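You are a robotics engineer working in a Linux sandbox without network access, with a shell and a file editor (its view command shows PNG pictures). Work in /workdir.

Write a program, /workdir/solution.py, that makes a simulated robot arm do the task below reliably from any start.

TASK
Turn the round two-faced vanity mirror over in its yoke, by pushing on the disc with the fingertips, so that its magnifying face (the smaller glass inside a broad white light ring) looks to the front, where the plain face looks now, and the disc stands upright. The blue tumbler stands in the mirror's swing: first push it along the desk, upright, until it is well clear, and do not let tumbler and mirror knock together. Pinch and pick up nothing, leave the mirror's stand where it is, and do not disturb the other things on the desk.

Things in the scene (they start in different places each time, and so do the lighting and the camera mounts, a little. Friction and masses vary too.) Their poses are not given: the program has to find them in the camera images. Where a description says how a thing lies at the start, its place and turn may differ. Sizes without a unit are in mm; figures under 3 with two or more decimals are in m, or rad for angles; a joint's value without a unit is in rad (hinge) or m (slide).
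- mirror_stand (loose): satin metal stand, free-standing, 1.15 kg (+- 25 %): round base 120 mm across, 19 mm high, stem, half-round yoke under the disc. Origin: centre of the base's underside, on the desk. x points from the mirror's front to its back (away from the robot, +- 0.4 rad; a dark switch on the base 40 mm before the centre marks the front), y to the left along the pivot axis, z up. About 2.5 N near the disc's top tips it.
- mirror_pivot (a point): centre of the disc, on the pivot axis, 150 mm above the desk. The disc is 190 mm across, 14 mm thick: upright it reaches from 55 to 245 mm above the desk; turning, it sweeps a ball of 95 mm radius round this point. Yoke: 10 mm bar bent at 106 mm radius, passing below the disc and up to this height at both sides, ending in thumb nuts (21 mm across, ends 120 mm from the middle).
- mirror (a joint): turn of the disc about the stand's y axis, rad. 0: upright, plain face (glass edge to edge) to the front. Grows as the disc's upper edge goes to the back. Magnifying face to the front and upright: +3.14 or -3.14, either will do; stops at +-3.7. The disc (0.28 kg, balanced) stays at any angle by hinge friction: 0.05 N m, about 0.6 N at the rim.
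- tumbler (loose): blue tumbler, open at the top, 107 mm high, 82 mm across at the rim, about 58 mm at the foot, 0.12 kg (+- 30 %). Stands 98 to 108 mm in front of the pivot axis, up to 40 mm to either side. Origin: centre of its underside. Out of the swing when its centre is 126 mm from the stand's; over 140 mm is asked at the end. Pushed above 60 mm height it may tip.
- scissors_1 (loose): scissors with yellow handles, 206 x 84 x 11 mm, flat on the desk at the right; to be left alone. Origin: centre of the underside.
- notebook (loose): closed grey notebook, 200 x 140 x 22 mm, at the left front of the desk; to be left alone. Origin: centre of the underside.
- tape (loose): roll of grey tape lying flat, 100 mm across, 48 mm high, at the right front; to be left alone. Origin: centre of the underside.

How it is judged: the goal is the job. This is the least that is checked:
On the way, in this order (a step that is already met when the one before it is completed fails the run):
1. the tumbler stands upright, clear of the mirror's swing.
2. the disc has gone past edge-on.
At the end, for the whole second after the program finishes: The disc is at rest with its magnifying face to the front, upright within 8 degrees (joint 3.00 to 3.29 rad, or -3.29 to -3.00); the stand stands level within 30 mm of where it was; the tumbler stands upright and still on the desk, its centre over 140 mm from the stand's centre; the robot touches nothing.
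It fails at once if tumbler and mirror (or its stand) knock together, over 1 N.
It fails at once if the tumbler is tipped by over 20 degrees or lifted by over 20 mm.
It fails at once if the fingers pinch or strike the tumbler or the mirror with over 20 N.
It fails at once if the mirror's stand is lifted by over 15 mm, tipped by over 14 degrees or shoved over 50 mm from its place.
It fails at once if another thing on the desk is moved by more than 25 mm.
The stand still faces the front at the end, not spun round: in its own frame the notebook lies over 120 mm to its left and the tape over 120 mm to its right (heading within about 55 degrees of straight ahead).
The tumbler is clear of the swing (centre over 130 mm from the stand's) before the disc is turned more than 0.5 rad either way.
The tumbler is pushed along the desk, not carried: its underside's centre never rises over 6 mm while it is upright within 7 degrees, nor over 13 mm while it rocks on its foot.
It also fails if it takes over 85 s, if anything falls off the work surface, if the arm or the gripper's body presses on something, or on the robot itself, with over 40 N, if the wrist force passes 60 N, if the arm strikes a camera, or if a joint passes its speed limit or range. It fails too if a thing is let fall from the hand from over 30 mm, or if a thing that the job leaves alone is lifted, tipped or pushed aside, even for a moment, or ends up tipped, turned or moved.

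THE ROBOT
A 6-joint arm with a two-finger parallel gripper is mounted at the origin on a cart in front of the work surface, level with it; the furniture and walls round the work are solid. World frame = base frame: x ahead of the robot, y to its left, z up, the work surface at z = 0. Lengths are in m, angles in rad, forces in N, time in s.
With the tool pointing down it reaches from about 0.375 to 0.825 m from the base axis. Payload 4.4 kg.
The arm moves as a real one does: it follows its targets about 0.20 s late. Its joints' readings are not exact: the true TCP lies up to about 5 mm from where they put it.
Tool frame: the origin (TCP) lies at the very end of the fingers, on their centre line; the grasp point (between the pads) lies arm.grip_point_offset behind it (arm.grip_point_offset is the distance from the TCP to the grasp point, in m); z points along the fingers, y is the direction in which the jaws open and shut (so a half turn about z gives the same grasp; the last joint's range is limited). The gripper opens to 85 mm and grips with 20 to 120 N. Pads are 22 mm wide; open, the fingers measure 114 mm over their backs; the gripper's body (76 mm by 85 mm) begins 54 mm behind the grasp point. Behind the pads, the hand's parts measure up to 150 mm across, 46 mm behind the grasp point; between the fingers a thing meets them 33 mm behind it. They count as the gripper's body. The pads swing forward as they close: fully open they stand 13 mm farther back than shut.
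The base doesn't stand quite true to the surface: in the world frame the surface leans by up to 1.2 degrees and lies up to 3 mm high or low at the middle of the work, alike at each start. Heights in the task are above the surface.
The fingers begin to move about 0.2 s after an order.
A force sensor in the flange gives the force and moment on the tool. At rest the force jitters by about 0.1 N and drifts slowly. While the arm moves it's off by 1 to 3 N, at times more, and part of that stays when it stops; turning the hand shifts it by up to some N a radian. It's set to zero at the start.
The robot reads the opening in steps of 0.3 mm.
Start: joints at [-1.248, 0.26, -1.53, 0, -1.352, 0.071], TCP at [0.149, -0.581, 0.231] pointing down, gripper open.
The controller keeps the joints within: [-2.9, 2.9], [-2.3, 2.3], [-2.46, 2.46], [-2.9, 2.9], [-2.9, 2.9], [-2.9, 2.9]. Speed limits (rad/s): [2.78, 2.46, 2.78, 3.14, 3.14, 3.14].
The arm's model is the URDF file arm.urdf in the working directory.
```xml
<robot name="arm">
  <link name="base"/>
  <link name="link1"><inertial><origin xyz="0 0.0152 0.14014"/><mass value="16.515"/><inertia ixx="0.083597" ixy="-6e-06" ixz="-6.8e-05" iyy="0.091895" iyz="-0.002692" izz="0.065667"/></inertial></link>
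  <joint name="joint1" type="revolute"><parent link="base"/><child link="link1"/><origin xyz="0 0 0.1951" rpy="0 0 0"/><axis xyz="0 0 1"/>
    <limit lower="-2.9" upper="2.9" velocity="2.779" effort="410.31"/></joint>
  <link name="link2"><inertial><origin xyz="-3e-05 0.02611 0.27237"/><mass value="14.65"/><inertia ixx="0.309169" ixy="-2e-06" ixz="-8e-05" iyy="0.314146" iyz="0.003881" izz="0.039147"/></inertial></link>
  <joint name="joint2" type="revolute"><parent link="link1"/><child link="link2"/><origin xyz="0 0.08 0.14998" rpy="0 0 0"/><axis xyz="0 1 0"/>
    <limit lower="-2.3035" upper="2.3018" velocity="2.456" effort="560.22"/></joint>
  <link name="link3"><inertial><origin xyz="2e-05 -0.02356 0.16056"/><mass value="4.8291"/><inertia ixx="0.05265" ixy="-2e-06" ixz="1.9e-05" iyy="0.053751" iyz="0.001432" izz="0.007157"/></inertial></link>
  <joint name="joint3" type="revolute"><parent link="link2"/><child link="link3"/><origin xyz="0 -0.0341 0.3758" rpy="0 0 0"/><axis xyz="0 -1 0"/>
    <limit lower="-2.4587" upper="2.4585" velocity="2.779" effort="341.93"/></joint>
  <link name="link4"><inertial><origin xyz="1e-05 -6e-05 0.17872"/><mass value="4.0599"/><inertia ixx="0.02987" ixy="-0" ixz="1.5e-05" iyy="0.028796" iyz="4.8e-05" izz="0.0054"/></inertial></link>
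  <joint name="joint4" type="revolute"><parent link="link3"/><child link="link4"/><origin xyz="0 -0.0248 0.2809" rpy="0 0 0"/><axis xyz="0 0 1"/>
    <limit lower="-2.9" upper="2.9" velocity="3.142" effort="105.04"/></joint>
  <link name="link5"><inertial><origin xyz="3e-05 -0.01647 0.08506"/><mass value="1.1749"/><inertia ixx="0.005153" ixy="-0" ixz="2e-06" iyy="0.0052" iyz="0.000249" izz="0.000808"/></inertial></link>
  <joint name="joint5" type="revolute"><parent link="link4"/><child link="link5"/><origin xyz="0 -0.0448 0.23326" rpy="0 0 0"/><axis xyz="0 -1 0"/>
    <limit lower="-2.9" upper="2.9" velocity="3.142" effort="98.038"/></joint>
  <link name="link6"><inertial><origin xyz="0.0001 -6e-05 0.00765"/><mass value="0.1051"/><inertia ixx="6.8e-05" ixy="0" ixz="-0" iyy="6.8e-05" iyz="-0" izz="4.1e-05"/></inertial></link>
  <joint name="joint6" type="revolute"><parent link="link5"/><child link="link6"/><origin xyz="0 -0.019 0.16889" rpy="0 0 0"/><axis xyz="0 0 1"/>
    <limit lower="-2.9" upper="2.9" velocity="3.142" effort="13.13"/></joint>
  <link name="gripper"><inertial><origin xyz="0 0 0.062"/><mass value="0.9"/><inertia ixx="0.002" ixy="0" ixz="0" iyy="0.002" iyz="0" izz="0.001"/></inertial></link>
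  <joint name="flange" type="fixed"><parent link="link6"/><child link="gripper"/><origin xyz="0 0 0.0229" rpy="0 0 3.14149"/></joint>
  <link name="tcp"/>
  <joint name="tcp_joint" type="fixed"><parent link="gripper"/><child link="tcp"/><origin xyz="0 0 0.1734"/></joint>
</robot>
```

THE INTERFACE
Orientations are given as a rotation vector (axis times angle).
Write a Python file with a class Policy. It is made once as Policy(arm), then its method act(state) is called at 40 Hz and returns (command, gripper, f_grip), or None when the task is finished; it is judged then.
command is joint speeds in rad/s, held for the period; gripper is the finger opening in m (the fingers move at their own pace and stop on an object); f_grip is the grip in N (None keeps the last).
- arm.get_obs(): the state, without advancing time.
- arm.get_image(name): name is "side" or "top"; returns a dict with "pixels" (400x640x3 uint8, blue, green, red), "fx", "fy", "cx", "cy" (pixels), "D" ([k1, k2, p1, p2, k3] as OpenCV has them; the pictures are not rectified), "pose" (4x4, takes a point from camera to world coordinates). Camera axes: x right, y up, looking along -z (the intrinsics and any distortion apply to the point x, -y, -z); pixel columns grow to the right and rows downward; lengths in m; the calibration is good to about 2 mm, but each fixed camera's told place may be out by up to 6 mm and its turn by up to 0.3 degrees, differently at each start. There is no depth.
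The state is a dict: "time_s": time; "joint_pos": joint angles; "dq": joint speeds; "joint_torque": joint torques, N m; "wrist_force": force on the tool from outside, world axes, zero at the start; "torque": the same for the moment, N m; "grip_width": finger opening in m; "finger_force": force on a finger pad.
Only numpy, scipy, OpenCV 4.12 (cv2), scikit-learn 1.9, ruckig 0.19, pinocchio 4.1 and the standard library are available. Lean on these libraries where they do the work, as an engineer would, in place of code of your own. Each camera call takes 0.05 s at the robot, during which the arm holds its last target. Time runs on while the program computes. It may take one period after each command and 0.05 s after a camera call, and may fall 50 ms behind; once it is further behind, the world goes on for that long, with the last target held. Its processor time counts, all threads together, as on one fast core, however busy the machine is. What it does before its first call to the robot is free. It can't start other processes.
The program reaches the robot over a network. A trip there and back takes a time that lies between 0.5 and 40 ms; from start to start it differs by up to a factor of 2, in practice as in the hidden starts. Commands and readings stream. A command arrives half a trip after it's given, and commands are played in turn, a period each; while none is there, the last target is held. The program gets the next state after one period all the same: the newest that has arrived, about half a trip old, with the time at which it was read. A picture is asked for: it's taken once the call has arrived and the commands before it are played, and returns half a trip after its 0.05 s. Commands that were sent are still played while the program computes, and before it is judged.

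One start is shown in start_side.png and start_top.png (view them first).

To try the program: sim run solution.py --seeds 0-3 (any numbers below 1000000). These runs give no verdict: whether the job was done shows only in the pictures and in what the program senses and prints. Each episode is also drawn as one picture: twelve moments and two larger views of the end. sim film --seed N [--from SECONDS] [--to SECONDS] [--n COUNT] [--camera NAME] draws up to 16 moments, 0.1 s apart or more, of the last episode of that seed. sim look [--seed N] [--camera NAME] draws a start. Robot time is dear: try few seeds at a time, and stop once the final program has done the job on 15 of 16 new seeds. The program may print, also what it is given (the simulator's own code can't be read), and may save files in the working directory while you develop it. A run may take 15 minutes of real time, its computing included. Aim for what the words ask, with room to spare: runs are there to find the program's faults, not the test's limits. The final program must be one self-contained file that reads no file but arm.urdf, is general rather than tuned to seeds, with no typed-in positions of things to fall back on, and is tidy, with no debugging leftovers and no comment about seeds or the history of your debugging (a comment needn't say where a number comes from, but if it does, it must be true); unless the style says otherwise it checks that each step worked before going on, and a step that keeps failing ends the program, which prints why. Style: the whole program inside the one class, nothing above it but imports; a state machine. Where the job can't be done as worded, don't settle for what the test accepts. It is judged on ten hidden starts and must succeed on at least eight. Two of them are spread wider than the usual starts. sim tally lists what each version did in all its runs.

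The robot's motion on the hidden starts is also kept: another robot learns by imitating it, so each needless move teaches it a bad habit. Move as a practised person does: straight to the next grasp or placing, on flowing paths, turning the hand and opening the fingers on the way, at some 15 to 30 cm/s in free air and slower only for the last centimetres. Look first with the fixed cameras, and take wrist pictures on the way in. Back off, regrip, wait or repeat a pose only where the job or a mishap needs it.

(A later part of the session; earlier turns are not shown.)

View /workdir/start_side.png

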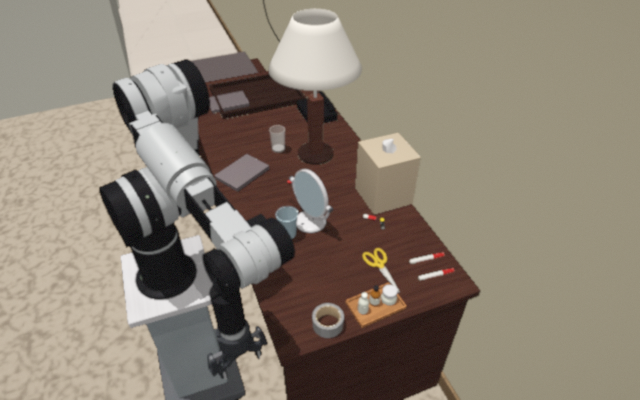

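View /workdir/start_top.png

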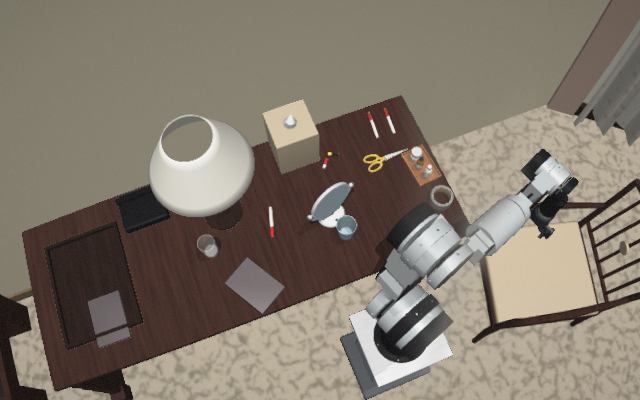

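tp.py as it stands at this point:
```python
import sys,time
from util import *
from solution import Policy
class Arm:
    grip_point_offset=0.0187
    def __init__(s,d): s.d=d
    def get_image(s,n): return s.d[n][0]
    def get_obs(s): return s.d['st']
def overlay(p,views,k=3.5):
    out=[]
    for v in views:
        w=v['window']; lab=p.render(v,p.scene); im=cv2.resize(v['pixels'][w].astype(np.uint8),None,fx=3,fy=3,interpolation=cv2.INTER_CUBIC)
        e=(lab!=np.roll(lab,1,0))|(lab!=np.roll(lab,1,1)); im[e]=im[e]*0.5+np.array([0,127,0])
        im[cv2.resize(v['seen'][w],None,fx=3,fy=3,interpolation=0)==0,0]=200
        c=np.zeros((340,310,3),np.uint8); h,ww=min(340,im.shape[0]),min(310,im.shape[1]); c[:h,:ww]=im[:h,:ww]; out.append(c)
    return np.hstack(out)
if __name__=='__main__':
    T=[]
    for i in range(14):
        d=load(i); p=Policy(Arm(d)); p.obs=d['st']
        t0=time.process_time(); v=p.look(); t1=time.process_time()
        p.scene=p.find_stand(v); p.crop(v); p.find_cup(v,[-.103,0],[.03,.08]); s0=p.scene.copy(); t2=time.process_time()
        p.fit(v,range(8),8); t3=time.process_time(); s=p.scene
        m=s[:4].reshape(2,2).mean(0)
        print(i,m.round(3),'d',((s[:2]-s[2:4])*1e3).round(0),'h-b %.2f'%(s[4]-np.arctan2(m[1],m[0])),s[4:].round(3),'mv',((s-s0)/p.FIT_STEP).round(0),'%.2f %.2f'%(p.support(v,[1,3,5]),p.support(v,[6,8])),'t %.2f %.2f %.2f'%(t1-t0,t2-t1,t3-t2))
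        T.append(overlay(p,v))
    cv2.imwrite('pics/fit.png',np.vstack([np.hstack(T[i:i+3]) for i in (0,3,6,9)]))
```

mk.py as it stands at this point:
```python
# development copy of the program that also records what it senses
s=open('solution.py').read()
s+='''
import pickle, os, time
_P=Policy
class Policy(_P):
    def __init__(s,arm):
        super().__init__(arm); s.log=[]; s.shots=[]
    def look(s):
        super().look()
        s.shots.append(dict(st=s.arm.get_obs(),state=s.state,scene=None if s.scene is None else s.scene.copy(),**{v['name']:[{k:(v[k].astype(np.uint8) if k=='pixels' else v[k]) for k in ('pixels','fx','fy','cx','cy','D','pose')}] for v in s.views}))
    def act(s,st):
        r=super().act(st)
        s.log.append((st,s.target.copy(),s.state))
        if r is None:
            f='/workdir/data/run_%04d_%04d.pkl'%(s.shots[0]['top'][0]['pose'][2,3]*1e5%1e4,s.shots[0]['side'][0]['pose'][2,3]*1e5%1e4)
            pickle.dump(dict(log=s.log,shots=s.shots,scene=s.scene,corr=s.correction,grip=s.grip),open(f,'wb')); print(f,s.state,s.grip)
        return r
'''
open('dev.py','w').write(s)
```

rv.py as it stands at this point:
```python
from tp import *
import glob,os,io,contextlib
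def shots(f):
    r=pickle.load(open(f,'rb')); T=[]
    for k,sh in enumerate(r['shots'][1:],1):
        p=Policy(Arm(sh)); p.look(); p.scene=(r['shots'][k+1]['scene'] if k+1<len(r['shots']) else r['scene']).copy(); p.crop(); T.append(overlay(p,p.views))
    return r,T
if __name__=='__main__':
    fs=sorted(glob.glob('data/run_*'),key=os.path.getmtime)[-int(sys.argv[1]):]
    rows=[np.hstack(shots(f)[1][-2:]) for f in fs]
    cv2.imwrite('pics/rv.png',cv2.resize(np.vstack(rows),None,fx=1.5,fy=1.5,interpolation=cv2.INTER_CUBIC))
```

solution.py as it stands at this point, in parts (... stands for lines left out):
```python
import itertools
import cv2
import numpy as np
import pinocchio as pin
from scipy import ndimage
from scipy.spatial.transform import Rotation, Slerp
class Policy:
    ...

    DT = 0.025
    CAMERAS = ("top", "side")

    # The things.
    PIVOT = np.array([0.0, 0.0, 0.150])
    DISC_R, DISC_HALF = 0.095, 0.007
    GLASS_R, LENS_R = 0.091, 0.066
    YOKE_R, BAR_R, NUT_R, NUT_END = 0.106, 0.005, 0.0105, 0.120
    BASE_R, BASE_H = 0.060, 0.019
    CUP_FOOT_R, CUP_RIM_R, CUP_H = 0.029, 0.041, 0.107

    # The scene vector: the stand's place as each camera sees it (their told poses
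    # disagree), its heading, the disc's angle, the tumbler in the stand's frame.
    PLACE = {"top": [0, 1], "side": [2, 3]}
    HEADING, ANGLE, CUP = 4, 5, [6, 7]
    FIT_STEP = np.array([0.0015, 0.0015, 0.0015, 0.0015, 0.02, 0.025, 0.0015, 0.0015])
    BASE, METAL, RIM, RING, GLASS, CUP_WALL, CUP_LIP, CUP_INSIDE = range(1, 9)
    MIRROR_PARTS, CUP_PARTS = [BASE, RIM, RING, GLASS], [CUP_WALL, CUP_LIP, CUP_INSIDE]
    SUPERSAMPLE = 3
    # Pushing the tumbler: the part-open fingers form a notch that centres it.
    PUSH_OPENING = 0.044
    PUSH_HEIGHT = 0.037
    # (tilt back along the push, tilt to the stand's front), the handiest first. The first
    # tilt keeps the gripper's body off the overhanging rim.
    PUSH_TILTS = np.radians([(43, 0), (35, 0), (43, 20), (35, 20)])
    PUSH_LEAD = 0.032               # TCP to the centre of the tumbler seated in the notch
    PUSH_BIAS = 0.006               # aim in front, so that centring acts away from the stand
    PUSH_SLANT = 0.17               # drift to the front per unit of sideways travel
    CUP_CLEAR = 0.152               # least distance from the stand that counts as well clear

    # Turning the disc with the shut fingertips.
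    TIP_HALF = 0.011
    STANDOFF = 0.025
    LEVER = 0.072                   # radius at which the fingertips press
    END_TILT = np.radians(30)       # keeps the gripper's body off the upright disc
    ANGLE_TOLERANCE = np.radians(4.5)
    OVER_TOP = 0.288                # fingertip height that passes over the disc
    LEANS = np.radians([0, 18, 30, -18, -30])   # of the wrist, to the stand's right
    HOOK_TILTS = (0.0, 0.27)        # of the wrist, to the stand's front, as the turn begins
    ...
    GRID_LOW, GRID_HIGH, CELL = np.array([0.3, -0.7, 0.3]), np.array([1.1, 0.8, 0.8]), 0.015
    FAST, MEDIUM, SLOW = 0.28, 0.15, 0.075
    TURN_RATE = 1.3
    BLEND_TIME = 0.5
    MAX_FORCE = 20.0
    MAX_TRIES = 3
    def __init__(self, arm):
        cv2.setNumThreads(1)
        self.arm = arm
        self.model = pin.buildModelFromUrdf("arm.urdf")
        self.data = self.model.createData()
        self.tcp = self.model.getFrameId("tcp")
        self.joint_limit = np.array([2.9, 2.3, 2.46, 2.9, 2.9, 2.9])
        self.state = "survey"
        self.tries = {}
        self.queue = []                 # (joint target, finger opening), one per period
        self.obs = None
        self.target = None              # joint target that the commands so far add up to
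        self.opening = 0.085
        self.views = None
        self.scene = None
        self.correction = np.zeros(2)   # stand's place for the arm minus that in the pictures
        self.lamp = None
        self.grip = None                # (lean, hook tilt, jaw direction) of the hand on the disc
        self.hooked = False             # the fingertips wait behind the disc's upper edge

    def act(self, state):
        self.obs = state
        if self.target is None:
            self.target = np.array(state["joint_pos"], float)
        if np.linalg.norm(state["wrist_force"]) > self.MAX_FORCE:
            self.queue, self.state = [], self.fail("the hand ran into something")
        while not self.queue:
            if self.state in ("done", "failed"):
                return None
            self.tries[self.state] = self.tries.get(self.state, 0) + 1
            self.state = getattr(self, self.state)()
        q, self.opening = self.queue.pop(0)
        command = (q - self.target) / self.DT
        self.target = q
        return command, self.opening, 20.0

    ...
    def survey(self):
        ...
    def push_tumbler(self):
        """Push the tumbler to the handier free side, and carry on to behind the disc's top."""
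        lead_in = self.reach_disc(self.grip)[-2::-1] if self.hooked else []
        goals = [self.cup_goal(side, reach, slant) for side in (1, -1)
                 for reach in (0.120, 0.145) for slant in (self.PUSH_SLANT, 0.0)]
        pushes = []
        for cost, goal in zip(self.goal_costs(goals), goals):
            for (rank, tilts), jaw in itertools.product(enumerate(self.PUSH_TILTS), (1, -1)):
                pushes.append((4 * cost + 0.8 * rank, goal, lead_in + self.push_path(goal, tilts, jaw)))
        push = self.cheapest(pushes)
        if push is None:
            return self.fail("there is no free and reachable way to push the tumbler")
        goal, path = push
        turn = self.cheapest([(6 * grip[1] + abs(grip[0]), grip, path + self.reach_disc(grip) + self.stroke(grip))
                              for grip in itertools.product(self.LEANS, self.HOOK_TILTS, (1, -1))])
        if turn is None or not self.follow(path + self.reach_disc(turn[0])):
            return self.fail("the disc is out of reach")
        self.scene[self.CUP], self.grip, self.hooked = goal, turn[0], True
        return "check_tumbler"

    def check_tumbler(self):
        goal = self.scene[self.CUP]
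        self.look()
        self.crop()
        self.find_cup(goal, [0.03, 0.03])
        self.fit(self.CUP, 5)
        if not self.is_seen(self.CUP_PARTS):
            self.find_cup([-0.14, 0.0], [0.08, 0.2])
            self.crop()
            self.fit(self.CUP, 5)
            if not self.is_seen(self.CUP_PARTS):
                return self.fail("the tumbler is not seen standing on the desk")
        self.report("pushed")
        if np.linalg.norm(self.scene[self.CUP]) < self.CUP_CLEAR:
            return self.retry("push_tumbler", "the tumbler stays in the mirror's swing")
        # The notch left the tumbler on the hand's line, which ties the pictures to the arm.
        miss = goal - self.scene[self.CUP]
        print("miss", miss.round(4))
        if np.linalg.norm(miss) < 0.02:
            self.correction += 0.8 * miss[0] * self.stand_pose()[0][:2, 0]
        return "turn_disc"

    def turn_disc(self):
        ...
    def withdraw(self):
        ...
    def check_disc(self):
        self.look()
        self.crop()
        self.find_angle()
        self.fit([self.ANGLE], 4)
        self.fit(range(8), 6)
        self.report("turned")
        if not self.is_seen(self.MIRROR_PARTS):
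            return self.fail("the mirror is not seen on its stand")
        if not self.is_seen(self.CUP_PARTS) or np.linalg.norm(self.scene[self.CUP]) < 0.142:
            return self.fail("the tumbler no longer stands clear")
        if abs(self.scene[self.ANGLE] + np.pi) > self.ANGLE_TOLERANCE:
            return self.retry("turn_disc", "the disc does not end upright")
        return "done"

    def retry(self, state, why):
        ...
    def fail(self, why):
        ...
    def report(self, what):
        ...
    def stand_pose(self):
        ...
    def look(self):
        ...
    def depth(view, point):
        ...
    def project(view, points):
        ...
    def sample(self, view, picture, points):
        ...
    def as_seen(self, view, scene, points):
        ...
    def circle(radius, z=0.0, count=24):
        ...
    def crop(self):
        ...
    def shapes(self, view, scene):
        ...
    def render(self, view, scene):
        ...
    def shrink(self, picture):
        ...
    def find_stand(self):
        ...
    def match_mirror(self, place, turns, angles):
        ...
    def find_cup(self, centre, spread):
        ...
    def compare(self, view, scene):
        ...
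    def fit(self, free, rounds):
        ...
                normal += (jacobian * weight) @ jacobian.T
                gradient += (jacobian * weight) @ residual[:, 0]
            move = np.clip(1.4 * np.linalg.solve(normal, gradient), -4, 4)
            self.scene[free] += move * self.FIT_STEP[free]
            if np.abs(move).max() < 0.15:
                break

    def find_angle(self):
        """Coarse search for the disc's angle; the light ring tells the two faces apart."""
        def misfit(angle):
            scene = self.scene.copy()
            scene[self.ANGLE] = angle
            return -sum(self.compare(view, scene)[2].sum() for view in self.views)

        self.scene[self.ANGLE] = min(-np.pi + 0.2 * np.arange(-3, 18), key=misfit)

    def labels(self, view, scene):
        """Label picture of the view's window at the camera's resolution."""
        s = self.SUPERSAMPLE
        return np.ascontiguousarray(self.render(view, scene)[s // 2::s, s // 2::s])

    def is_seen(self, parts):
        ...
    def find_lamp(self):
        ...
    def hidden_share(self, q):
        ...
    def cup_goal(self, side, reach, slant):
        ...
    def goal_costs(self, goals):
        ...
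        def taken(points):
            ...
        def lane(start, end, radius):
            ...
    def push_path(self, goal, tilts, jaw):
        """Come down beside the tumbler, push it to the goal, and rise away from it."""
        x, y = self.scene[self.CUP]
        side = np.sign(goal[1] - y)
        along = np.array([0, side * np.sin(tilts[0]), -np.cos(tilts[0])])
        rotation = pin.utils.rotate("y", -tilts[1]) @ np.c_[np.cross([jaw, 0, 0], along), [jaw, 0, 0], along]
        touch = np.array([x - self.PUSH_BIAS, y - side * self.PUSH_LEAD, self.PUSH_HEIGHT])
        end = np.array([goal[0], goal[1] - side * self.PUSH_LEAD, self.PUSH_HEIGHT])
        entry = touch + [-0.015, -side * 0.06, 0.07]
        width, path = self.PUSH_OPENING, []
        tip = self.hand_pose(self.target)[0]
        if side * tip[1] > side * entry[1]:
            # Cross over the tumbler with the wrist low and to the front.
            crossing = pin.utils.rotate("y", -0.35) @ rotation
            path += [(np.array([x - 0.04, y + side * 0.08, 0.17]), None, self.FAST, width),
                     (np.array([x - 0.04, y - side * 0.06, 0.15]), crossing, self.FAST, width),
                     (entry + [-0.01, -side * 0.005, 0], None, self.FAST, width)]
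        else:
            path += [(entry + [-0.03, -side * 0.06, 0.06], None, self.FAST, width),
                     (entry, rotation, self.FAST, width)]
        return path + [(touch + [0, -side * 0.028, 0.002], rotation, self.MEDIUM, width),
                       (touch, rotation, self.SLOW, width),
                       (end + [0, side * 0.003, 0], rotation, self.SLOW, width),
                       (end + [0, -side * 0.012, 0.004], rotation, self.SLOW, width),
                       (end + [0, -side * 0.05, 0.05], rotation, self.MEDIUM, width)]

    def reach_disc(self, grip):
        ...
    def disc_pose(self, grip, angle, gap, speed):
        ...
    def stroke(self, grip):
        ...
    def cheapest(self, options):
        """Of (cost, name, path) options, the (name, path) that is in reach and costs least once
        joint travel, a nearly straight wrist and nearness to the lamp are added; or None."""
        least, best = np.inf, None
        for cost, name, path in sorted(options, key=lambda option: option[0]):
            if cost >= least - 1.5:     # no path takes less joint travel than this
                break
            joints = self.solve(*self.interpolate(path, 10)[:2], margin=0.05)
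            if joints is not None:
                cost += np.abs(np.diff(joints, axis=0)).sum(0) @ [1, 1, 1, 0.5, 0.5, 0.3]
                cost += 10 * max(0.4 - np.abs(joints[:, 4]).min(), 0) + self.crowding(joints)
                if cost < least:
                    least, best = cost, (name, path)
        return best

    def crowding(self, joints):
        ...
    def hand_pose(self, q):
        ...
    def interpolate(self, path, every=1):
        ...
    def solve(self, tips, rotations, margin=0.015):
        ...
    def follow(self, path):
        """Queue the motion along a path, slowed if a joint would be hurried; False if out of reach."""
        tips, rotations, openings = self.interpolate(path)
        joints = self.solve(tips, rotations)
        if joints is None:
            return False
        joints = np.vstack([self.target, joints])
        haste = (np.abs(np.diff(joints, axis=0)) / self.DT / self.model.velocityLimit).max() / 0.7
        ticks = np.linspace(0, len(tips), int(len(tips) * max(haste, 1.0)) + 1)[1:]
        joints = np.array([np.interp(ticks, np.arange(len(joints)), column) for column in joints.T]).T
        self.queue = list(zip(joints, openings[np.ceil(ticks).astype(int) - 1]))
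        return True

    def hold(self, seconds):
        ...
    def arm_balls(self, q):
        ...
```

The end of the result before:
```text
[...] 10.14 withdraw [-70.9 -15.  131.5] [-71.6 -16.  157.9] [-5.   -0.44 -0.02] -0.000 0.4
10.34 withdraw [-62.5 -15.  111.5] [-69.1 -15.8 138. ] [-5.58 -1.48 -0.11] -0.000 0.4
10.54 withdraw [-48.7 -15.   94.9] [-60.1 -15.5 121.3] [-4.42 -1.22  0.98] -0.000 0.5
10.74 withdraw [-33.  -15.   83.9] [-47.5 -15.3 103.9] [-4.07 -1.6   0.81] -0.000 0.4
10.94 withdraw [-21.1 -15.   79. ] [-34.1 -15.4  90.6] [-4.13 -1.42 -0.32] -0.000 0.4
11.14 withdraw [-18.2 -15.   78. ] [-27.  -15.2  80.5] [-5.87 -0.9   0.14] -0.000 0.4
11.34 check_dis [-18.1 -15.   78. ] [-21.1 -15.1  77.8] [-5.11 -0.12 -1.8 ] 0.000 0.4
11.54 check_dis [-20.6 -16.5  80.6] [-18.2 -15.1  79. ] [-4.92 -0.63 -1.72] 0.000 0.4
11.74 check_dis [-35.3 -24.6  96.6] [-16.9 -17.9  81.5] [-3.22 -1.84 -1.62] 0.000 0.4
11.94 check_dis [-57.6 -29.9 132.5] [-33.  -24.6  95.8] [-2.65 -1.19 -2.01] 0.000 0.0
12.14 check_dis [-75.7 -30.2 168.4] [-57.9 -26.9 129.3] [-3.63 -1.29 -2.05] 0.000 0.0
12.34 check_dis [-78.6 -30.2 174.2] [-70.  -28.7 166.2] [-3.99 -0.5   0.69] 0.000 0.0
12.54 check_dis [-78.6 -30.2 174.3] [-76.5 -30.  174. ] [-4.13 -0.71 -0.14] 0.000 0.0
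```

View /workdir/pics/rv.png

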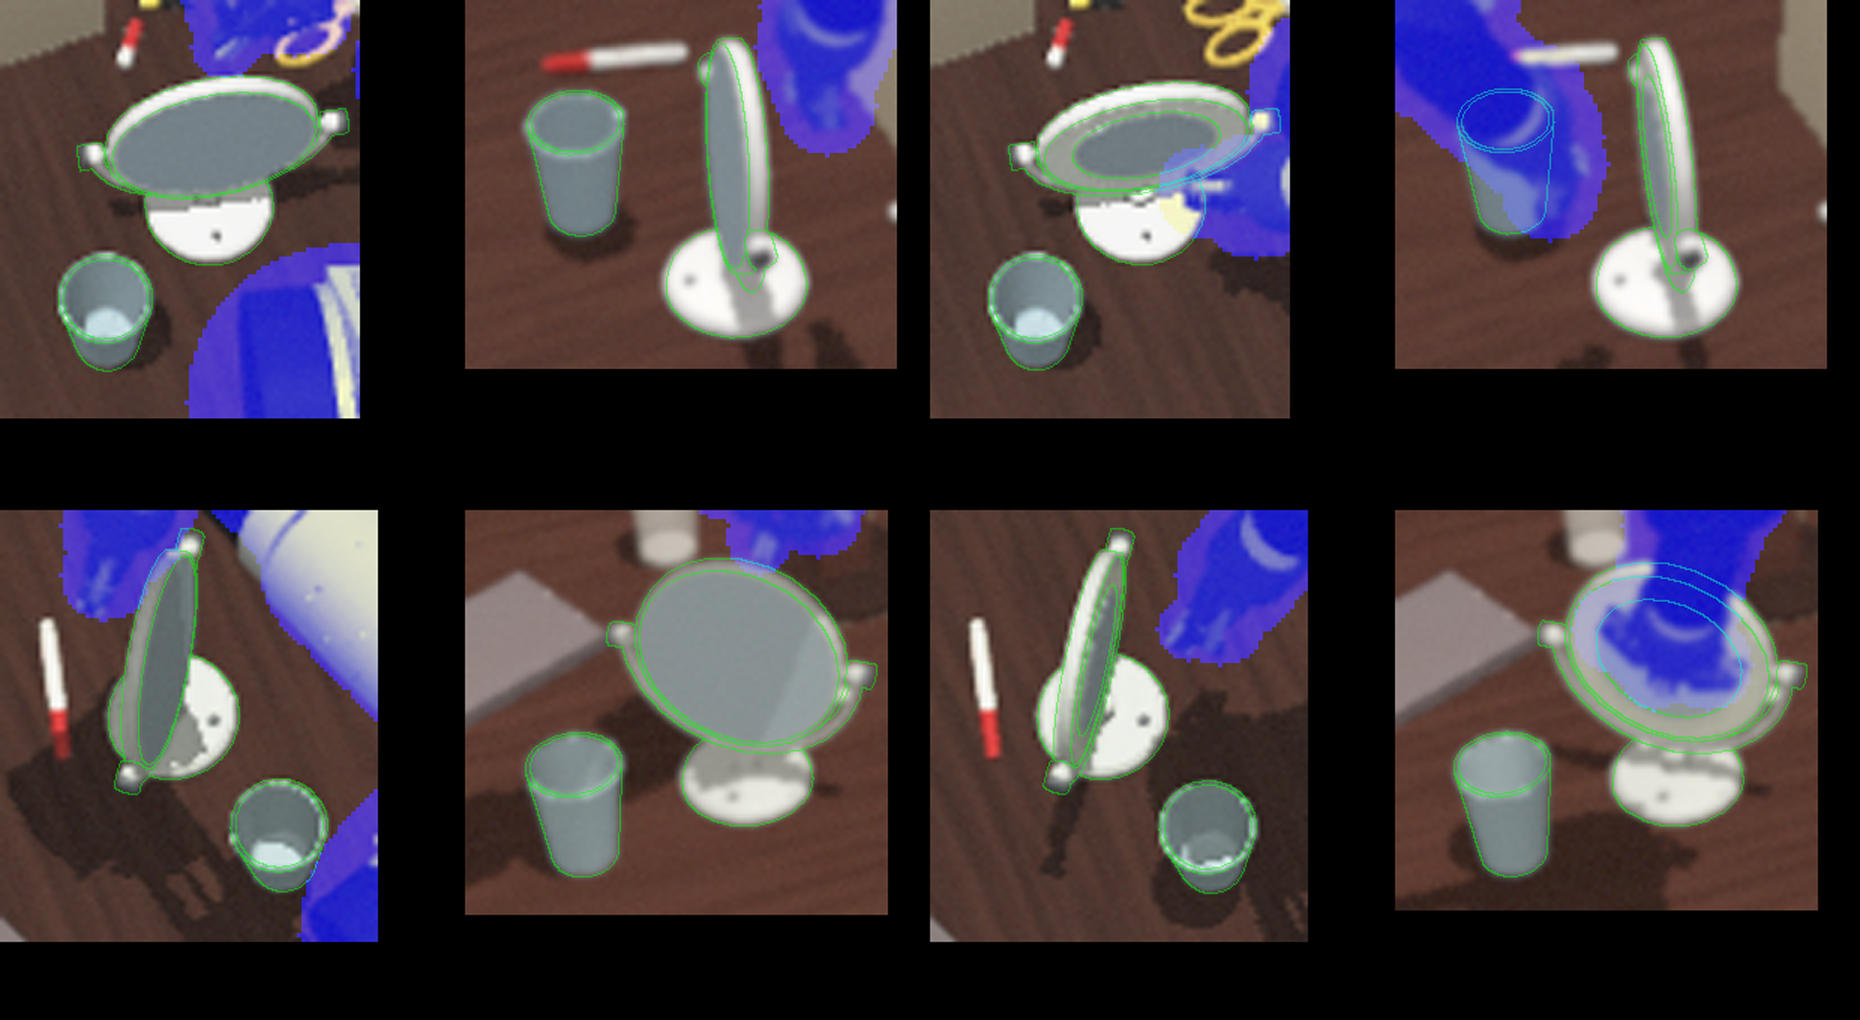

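```bash
cd /workdir; python - <<'E'
s=open('solution.py').read()
s=s.replace('PUSH_BIAS = 0.006','PUSH_BIAS = 0.008').replace('CUP_CLEAR = 0.152','CUP_CLEAR = 0.148').replace('(0.120, 0.145)','(0.122, 0.150)').replace('end + [0, side * 0.003, 0]','end + [0, side * 0.008, 0]').replace("0.091, 0.066","0.091, 0.064")
s=s.replace('''            if cost >= least - 1.5:     # no path takes less joint travel than this
''','''            if cost >= least:
''')
s=s.replace('''        self.obs = None
''','''        self.obs = None
        self.trace = []                 # joint readings during the last motion
''').replace('''        self.obs = state
''','''        self.obs = state
        self.trace.append(np.array(state["joint_pos"], float))
''').replace('''        self.queue = list(zip(''','''        self.trace = []
        self.queue = list(zip(''')
s=s.replace('''        # The notch left the tumbler on the hand's line, which ties the pictures to the arm.
        miss = goal - self.scene[self.CUP]
        print("miss", miss.round(4))
        if np.linalg.norm(miss) < 0.02:
            self.correction += 0.8 * miss[0] * self.stand_pose()[0][:2, 0]
''','''        # The notch left the tumbler on the hand's centre line, which ties the pictures to the arm.
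        cup = np.r_[self.scene[self.CUP], self.PUSH_HEIGHT]
        tips = np.array([self.hand_pose(q)[0] for q in self.trace])
        miss = tips[np.linalg.norm(tips - cup, axis=1).argmin()] - cup
        print("miss", miss.round(4))
        if abs(miss[0]) < 0.018 and np.linalg.norm(miss) < self.PUSH_LEAD + 0.015:
            self.correction += 0.8 * miss[0] * self.stand_pose()[0][:2, 0]
''')
a=s.index('    def find_angle'); b=s.index('    def labels')
s=s[:a]+'''    def turned_to(self, angle):
        scene = self.scene.copy()
        scene[self.ANGLE] = angle
        return scene

    def find_angle(self):
        """Measure the disc's angle: its outline gives it up to a half turn, the light ring the rest."""
        def agreement(angle):
            return sum(self.compare(view, self.turned_to(angle))[2].sum() for view in self.views)

        self.scene[self.ANGLE] = max(-np.pi + np.pi / 16 * np.arange(-3, 13), key=agreement)
        self.fit([self.ANGLE], 4)
        angle = self.scene[self.ANGLE]
        print("ring", self.ring_evidence(angle), self.ring_evidence(angle + np.pi))
        if angle + np.pi < 0.6 and self.ring_evidence(angle + np.pi) > self.ring_evidence(angle):
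            self.scene[self.ANGLE] += np.pi

    def ring_evidence(self, angle):
        """Positive if, with the disc at this angle, the ring shows warmer than the bluish glass."""
        evidence = 0.0
        for view in self.views:
            labels = self.labels(view, self.turned_to(angle)) * view["seen"][view["window"]]
            pixels = view["pixels"][view["window"]]
            warmth = np.log((pixels[..., 2] + 1) / (pixels[..., 0] + 1))
            ring, glass = warmth[labels == self.RING], warmth[labels == self.GLASS]
            if len(ring) and len(glass):
                print("  w", len(ring), len(glass), np.median(ring) - np.median(glass))
                evidence += min(len(ring), len(glass)) * (np.median(ring) - np.median(glass) - 0.04)
        return evidence

'''+s[b:]
s=s.replace('''        self.find_angle()
        self.fit([self.ANGLE], 4)
''','''        self.find_angle()
''')
open('solution.py','w').write(s)
E
export OMP_NUM_THREADS=1; python - <<'E' 2>&1 | grep -v seen
from tp import *
import glob
for i in range(14):
    d=load(i); p=Policy(Arm(d)); p.obs=d['st']; p.survey(); p.find_angle(); print('->',p.scene[5])
for f in glob.glob('data/run_*'):
    r=pickle.load(open(f,'rb')); p=Policy(Arm(r['shots'][-1])); p.scene=r['shots'][-1]['scene']; p.look(); p.crop(); p.find_angle(); print('->',p.scene[5])
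E
```

```text
  0.0 s found: stand (0.618, -0.006) heading -0.23, disc 0.076 rad, tumbler [-0.1    0.032] from the stand
  w 392 387 0.006159961
  w 167 182 0.052517712
ring -11.005637 0.0
  w 392 387 0.006159961
  w 167 182 0.052517712
-> 0.07501902251017922
  0.0 s found: stand (0.562, 0.224) heading 0.93, disc 0.050 rad, tumbler [-0.106 -0.006] from the stand
  w 176 179 0.009132475
  w 644 647 0.005832419
ring -27.436605 0.0
  w 176 179 0.009132475
  w 644 647 0.005832419
-> 0.048743456424693576
  0.0 s found: stand (0.562, 0.074) heading 0.07, disc -0.075 rad, tumbler [-0.102  0.017] from the stand
  w 231 233 0.009478718
  w 227 227 0.030289933
ring -9.254601 0.0
  w 231 233 0.009478718
  w 227 227 0.030289933
-> -0.07377527467867484
  0.0 s found: stand (0.660, -0.116) heading -0.14, disc 0.151 rad, tumbler [-0.107 -0.007] from the stand
  w 427 426 0.0011285245
  w 357 356 0.008656628
ring -27.717487 0.0
  w 427 426 0.0011285245
  w 357 356 0.008656628
-> 0.1498939101578487
  0.0 s found: stand (0.628, -0.090) heading -0.47, disc 0.229 rad, tumbler [-0.102 -0.009] from the stand
  w 512 508 0.0052799135
  w 143 152 0.057998247
ring -15.0640545 0.0
  w 512 508 0.0052799135
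  w 143 152 0.057998247
-> 0.2280554457360915
  0.0 s found: stand (0.677, -0.041) heading -0.21, disc -0.190 rad, tumbler [-0.109 -0.011] from the stand
  w 196 202 0.011560857
  w 33 43 0.013963911
ring -6.433263 0.0
  w 196 202 0.011560857
  w 33 43 0.013963911
-> -0.19302489279201573
  0.0 s found: stand (0.588, -0.120) heading 0.02, disc 0.122 rad, tumbler [-0.099  0.01 ] from the stand
  w 375 372 0.002424255
  w 413 415 0.0068414807
ring -27.672646 0.0
  w 375 372 0.002424255
  w 413 415 0.0068414807
-> 0.1217516841195403
  0.0 s found: stand (0.602, -0.044) heading -0.78, disc 0.188 rad, tumbler [-0.105  0.028] from the stand
  w 473 467 0.0026110113
  w 143 150 0.08216576
ring -17.460657 6.029704
  w 143 150 0.08216576
  w 473 467 0.0026110113
-> 0.19004068937633978
  0.0 s found: stand (0.524, 0.025) heading -0.25, disc -0.153 rad, tumbler [-0.098 -0.01 ] from the stand
  w 193 193 0.010256529
  w 55 64 0.0040844306
ring -5.74049 -1.9753562
  w 55 64 0.0040844306
  w 193 193 0.010256529
-> -0.15471246466894062
  0.0 s found: stand (0.694, -0.146) heading -0.02, disc -0.214 rad, tumbler [-0.102  0.032] from the stand
  w 171 169 0.01015237
  w 183 185 0.039220683
ring -5.1868644 0.0
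  w 171 169 0.01015237
  w 183 185 0.039220683
-> -0.2129769092607514
  0.0 s found: stand (0.548, 0.072) heading -0.06, disc 0.002 rad, tumbler [-0.103 -0.028] from the stand
  w 302 295 0.006329693
  w 201 198 0.022925206
ring -13.313549 0.0
  w 302 295 0.006329693
  w 201 198 0.022925206
-> 0.0001074139579930744
  0.0 s found: stand (0.558, -0.002) heading -0.54, disc 0.232 rad, tumbler [-0.109  0.028] from the stand
  w 535 526 0.006379828
  w 53 63 0.040284954
ring -17.669107 0.0
  w 535 526 0.006379828
  w 53 63 0.040284954
-> 0.2702681212667861
  0.0 s found: stand (0.641, 0.061) heading -0.54, disc 0.244 rad, tumbler [-0.105 -0.023] from the stand
  w 497 493 0.0012379289
  w 38 53 0.031413957
ring -19.43597 0.0
  w 497 493 0.0012379289
  w 38 53 0.031413957
-> 0.24414529093560278
  0.0 s found: stand (0.710, 0.089) heading -0.01, disc 0.261 rad, tumbler [-0.108  0.035] from the stand
  w 517 509 0.0010183156
  w 399 403 0.007832386
ring -32.676556 0.0
  w 517 509 0.0010183156
  w 399 403 0.007832386
-> 0.2574491839361279
  w 282 310 0.15848498
  w 127 131 0.10441298
ring 41.593216 0.0
  w 282 310 0.15848498
  w 127 131 0.10441298
-> -3.1401660409302803
  w 121 120 0.14385605
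  w 283 21 0.13806455
ring 14.522081 0.0
  w 121 120 0.14385605
  w 283 21 0.13806455
-> -3.1688281343049813
```

```bash
cd /workdir; sed -i 's/np.median(glass) - 0.04/np.median(glass) - 0.06/; /print("  w"/d; /print("seen"/d' solution.py; python mk.py; sim run dev.py --seeds 4,5,7,8,11,13 | grep -v -e drawn -e printed; python rv.py 6; python -c "
import cv2; a=cv2.imread('pics/rv.png'); cv2.imwrite('pics/rv.png',cv2.resize(a,None,fx=.6,fy=.6,interpolation=cv2.INTER_AREA))"
```

View /workdir/pics/rv.png

```text
seed 4: ran (14.83 s, 0.79 s of it while the program computed)
  peaks (forces smoothed over 0.04 s; joint_speed as a share of its limit): {'wrist_N': 1.47, 'joint_speed': 0.33}
      0.0 s found: stand (0.628, -0.090) heading -0.47, disc 0.229 rad, tumbler [-0.102 -0.009] from the stand
      8.6 s pushed: stand (0.628, -0.090) heading -0.47, disc 0.229 rad, tumbler [-0.136  0.119] from the stand
    miss [ 0.0046 -0.028   0.001 ]
    ring 25.227749 -1.0797158
     13.3 s turned: stand (0.632, -0.092) heading -0.48, disc -3.149 rad, tumbler [-0.137  0.119] from the stand
    /workdir/data/run_3028_3020.pkl done (np.float64(0.5235987755982988), 0.0, -1)
seed 5: ran (14.68 s, 0.82 s of it while the program computed)
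  peaks (forces smoothed over 0.04 s; joint_speed as a share of its limit): {'wrist_N': 1.47, 'joint_speed': 0.3}
      0.0 s found: stand (0.677, -0.041) heading -0.21, disc -0.190 rad, tumbler [-0.109 -0.011] from the stand
      8.6 s pushed: stand (0.677, -0.041) heading -0.21, disc -0.190 rad, tumbler [-0.139  0.125] from the stand
    miss [ 0.     -0.0343  0.0012]
    ring 36.318092 0.0
     13.1 s turned: stand (0.678, -0.041) heading -0.21, disc -3.164 rad, tumbler [-0.139  0.125] from the stand
    /workdir/data/run_6016_1557.pkl done (np.float64(0.3141592653589793), 0.0, -1)
seed 7: ran (14.84 s, 0.75 s of it while the program computed)
  peaks (forces smoothed over 0.04 s; joint_speed as a share of its limit): {'wrist_N': 1.45, 'joint_speed': 0.36}
      0.0 s found: stand (0.602, -0.044) heading -0.78, disc 0.189 rad, tumbler [-0.105  0.028] from the stand
      8.5 s pushed: stand (0.602, -0.044) heading -0.78, disc 0.189 rad, tumbler [-0.128  0.128] from the stand
    miss [-0.0004 -0.0373  0.0009]
    ring 10.563827 -8.579771
     13.3 s turned: stand (0.601, -0.043) heading -0.78, disc -3.120 rad, tumbler [-0.127  0.128] from the stand
    /workdir/data/run_3046_0053.pkl done (np.float64(0.0), 0.0, -1)
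seed 8: ran (14.85 s, 0.78 s of it while the program computed)
  peaks (forces smoothed over 0.04 s; joint_speed as a share of its limit): {'wrist_N': 1.36, 'joint_speed': 0.26}
      0.0 s found: stand (0.524, 0.025) heading -0.25, disc -0.154 rad, tumbler [-0.098 -0.01 ] from the stand
      8.7 s pushed: stand (0.524, 0.025) heading -0.25, disc -0.154 rad, tumbler [-0.123  0.116] from the stand
    miss [-0.0048 -0.0252  0.0011]
    ring 44.07027 0.0
     13.3 s turned: stand (0.521, 0.027) heading -0.25, disc -3.102 rad, tumbler [-0.122  0.115] from the stand
    /workdir/data/run_5205_2356.pkl done (np.float64(-0.3141592653589793), 0.0, -1)
seed 11: ran (14.98 s, 0.78 s of it while the program computed)
  peaks (forces smoothed over 0.04 s; joint_speed as a share of its limit): {'wrist_N': 1.42, 'joint_speed': 0.34}
      0.0 s found: stand (0.558, -0.002) heading -0.54, disc 0.223 rad, tumbler [-0.109  0.028] from the stand
      8.4 s pushed: stand (0.558, -0.002) heading -0.54, disc 0.223 rad, tumbler [-0.136  0.125] from the stand
    miss [ 0.0027 -0.0343  0.0005]
    ring 40.682045 -0.1652448
     13.4 s turned: stand (0.559, -0.003) heading -0.50, disc -3.128 rad, tumbler [-0.13  0.13] from the stand
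    /workdir/data/run_3148_1143.pkl done (np.float64(0.0), 0.0, -1)
seed 13: ran (15.14 s, 0.9 s of it while the program computed)
  peaks (forces smoothed over 0.04 s; joint_speed as a share of its limit): {'wrist_N': 1.49, 'joint_speed': 0.46}
      0.0 s found: stand (0.710, 0.089) heading -0.01, disc 0.261 rad, tumbler [-0.108  0.035] from the stand
      8.7 s pushed: stand (0.710, 0.089) heading -0.01, disc 0.261 rad, tumbler [-0.125  0.123] from the stand
    miss [-0.0059 -0.0326  0.0012]
    ring 37.139416 0.0
     13.6 s turned: stand (0.705, 0.088) heading -0.01, disc -3.166 rad, tumbler [-0.124  0.124] from the stand
    /workdir/data/run_4016_1082.pkl done (np.float64(0.3141592653589793), 0.0, -1)
6 run
```

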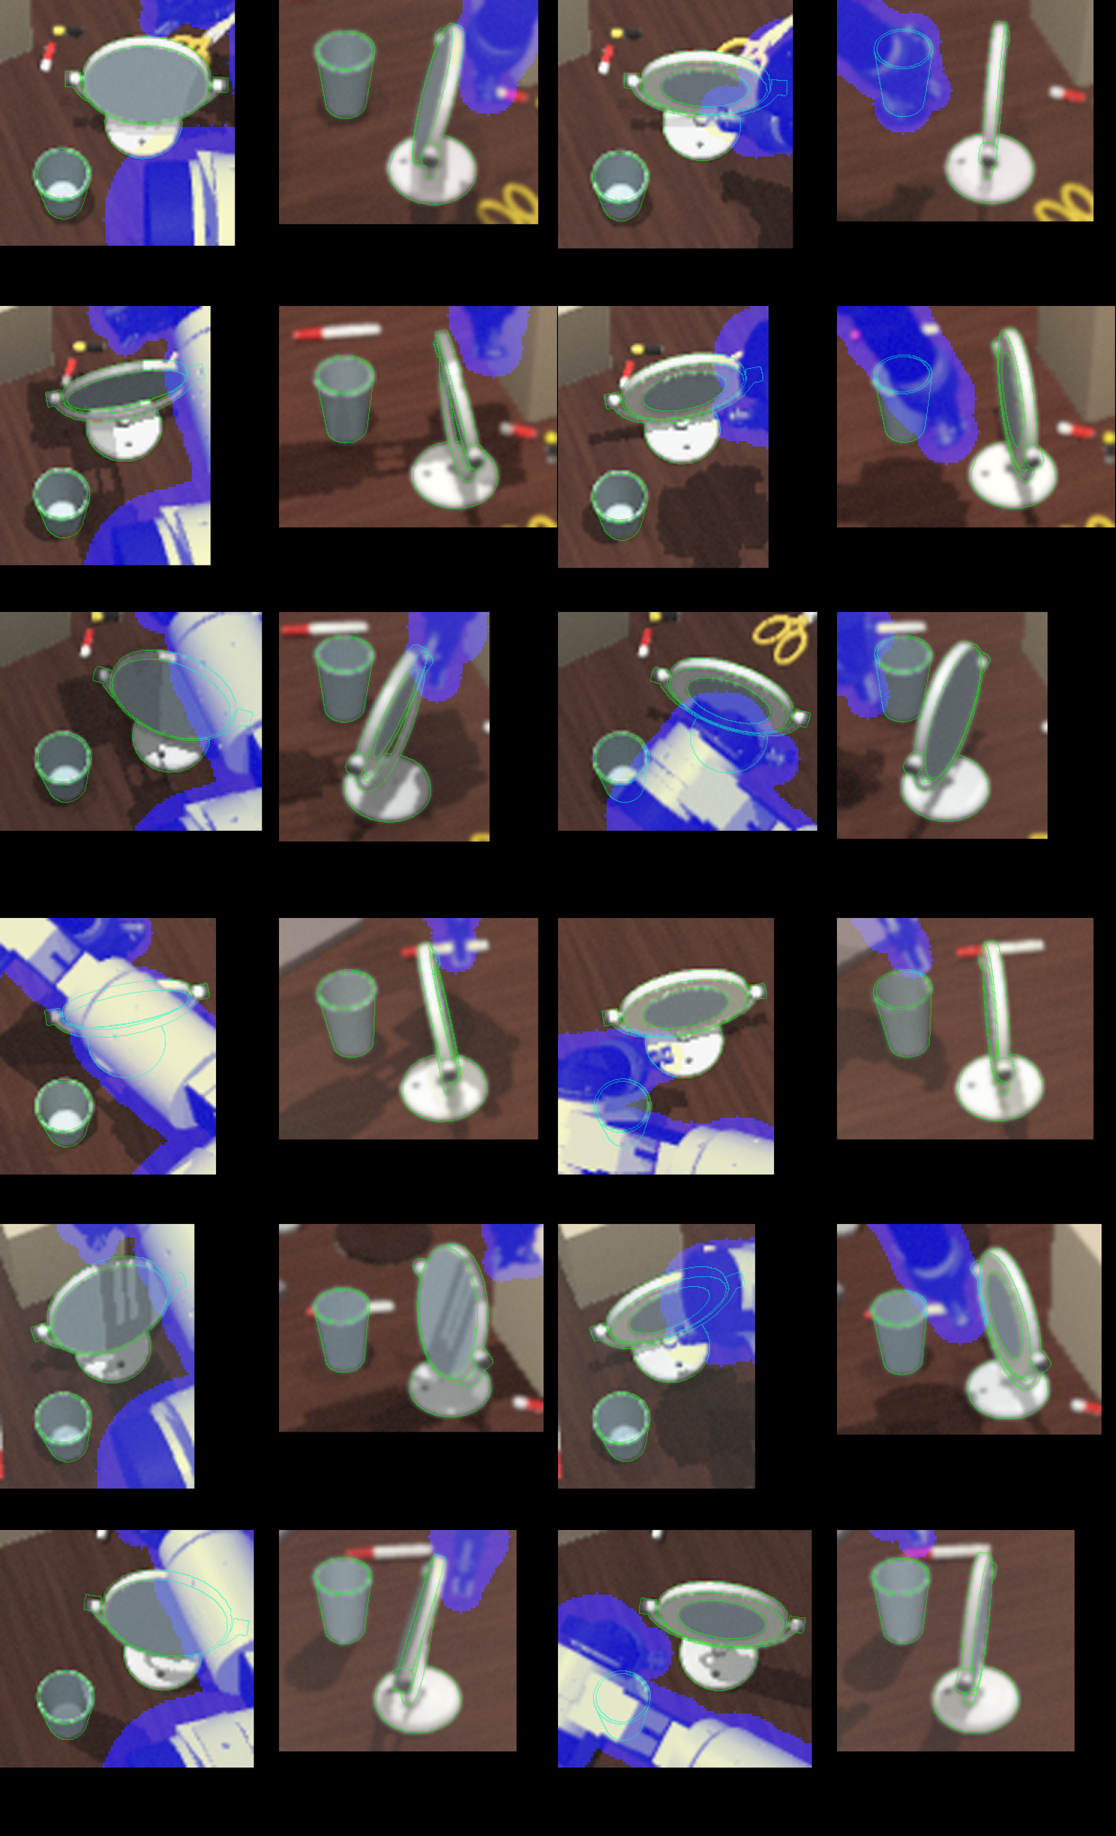

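```bash
cd /workdir; export OMP_NUM_THREADS=1; cat > conv.py <<'E'
from tp import *
import io,contextlib
np.set_printoptions(precision=3,suppress=True,linewidth=150)
rng=np.random.default_rng(0)
for i in range(14):
    d=load(i); p=Policy(Arm(d)); p.obs=d['st']
    with contextlib.redirect_stdout(io.StringIO()): p.survey()
    s=p.scene.copy(); R=[]
    for k in range(8):
        p.scene=s+rng.uniform(-1,1,8)*[.005,.005,.005,.005,.08,.1,.005,.008]; p.fit(range(8),10); R.append(p.scene[4:].copy())
    R=np.array(R); print(i,s[4:],np.median(R,0)-s[4:],np.ptp(R,axis=0))
E
python conv.py; sim film --seed 8 --from 3.6 --to 6.6 --n 12 --camera top; sim film --seed 13 --from 7.8 --to 12.8 --n 16 --camera side
```

```text
0 [-0.233  0.076 -0.1    0.032] [ 0.001  0.001 -0.    -0.   ] [0.002 0.002 0.    0.   ]
1 [ 0.927  0.05  -0.106 -0.006] [-0.001  0.     0.    -0.   ] [0.003 0.002 0.    0.   ]
2 [ 0.07  -0.075 -0.102  0.017] [0. 0. 0. 0.] [0.001 0.003 0.001 0.   ]
3 [-0.142  0.151 -0.107 -0.007] [ 0.002 -0.001  0.     0.   ] [0.002 0.002 0.    0.   ]
4 [-0.472  0.229 -0.102 -0.009] [-0.001 -0.    -0.    -0.   ] [0.003 0.003 0.    0.   ]
5 [-0.209 -0.19  -0.109 -0.011] [-0. -0. -0. -0.] [0.038 0.045 0.001 0.005]
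6 [ 0.021  0.122 -0.099  0.01 ] [0.001 0.001 0.    0.   ] [0.003 0.003 0.    0.   ]
7 [-0.783  0.188 -0.105  0.028] [0.001 0.003 0.    0.   ] [0.002 0.008 0.001 0.001]
8 [-0.251 -0.153 -0.098 -0.01 ] [0.001 0.    0.    0.   ] [0.002 0.003 0.001 0.001]
9 [-0.016 -0.214 -0.102  0.032] [0. 0. 0. 0.] [0.001 0.001 0.    0.   ]
10 [-0.056  0.002 -0.103 -0.028] [ 0.    -0.001 -0.     0.   ] [0.002 0.006 0.    0.   ]
11 [-0.538  0.232 -0.109  0.028] [0.041 0.033 0.001 0.004] [0.002 0.003 0.    0.001]
12 [-0.536  0.244 -0.105 -0.023] [-0.004 -0.001  0.    -0.   ] [0.006 0.002 0.001 0.001]
13 [-0.011  0.261 -0.108  0.035] [ 0.001 -0.001 -0.     0.   ] [0.003 0.003 0.    0.001]
picture: /workdir/pics/part_0_8.png
picture: /workdir/pics/part_1_13.png
```

View /workdir/pics/part_0_8.png

View /workdir/pics/part_1_13.png

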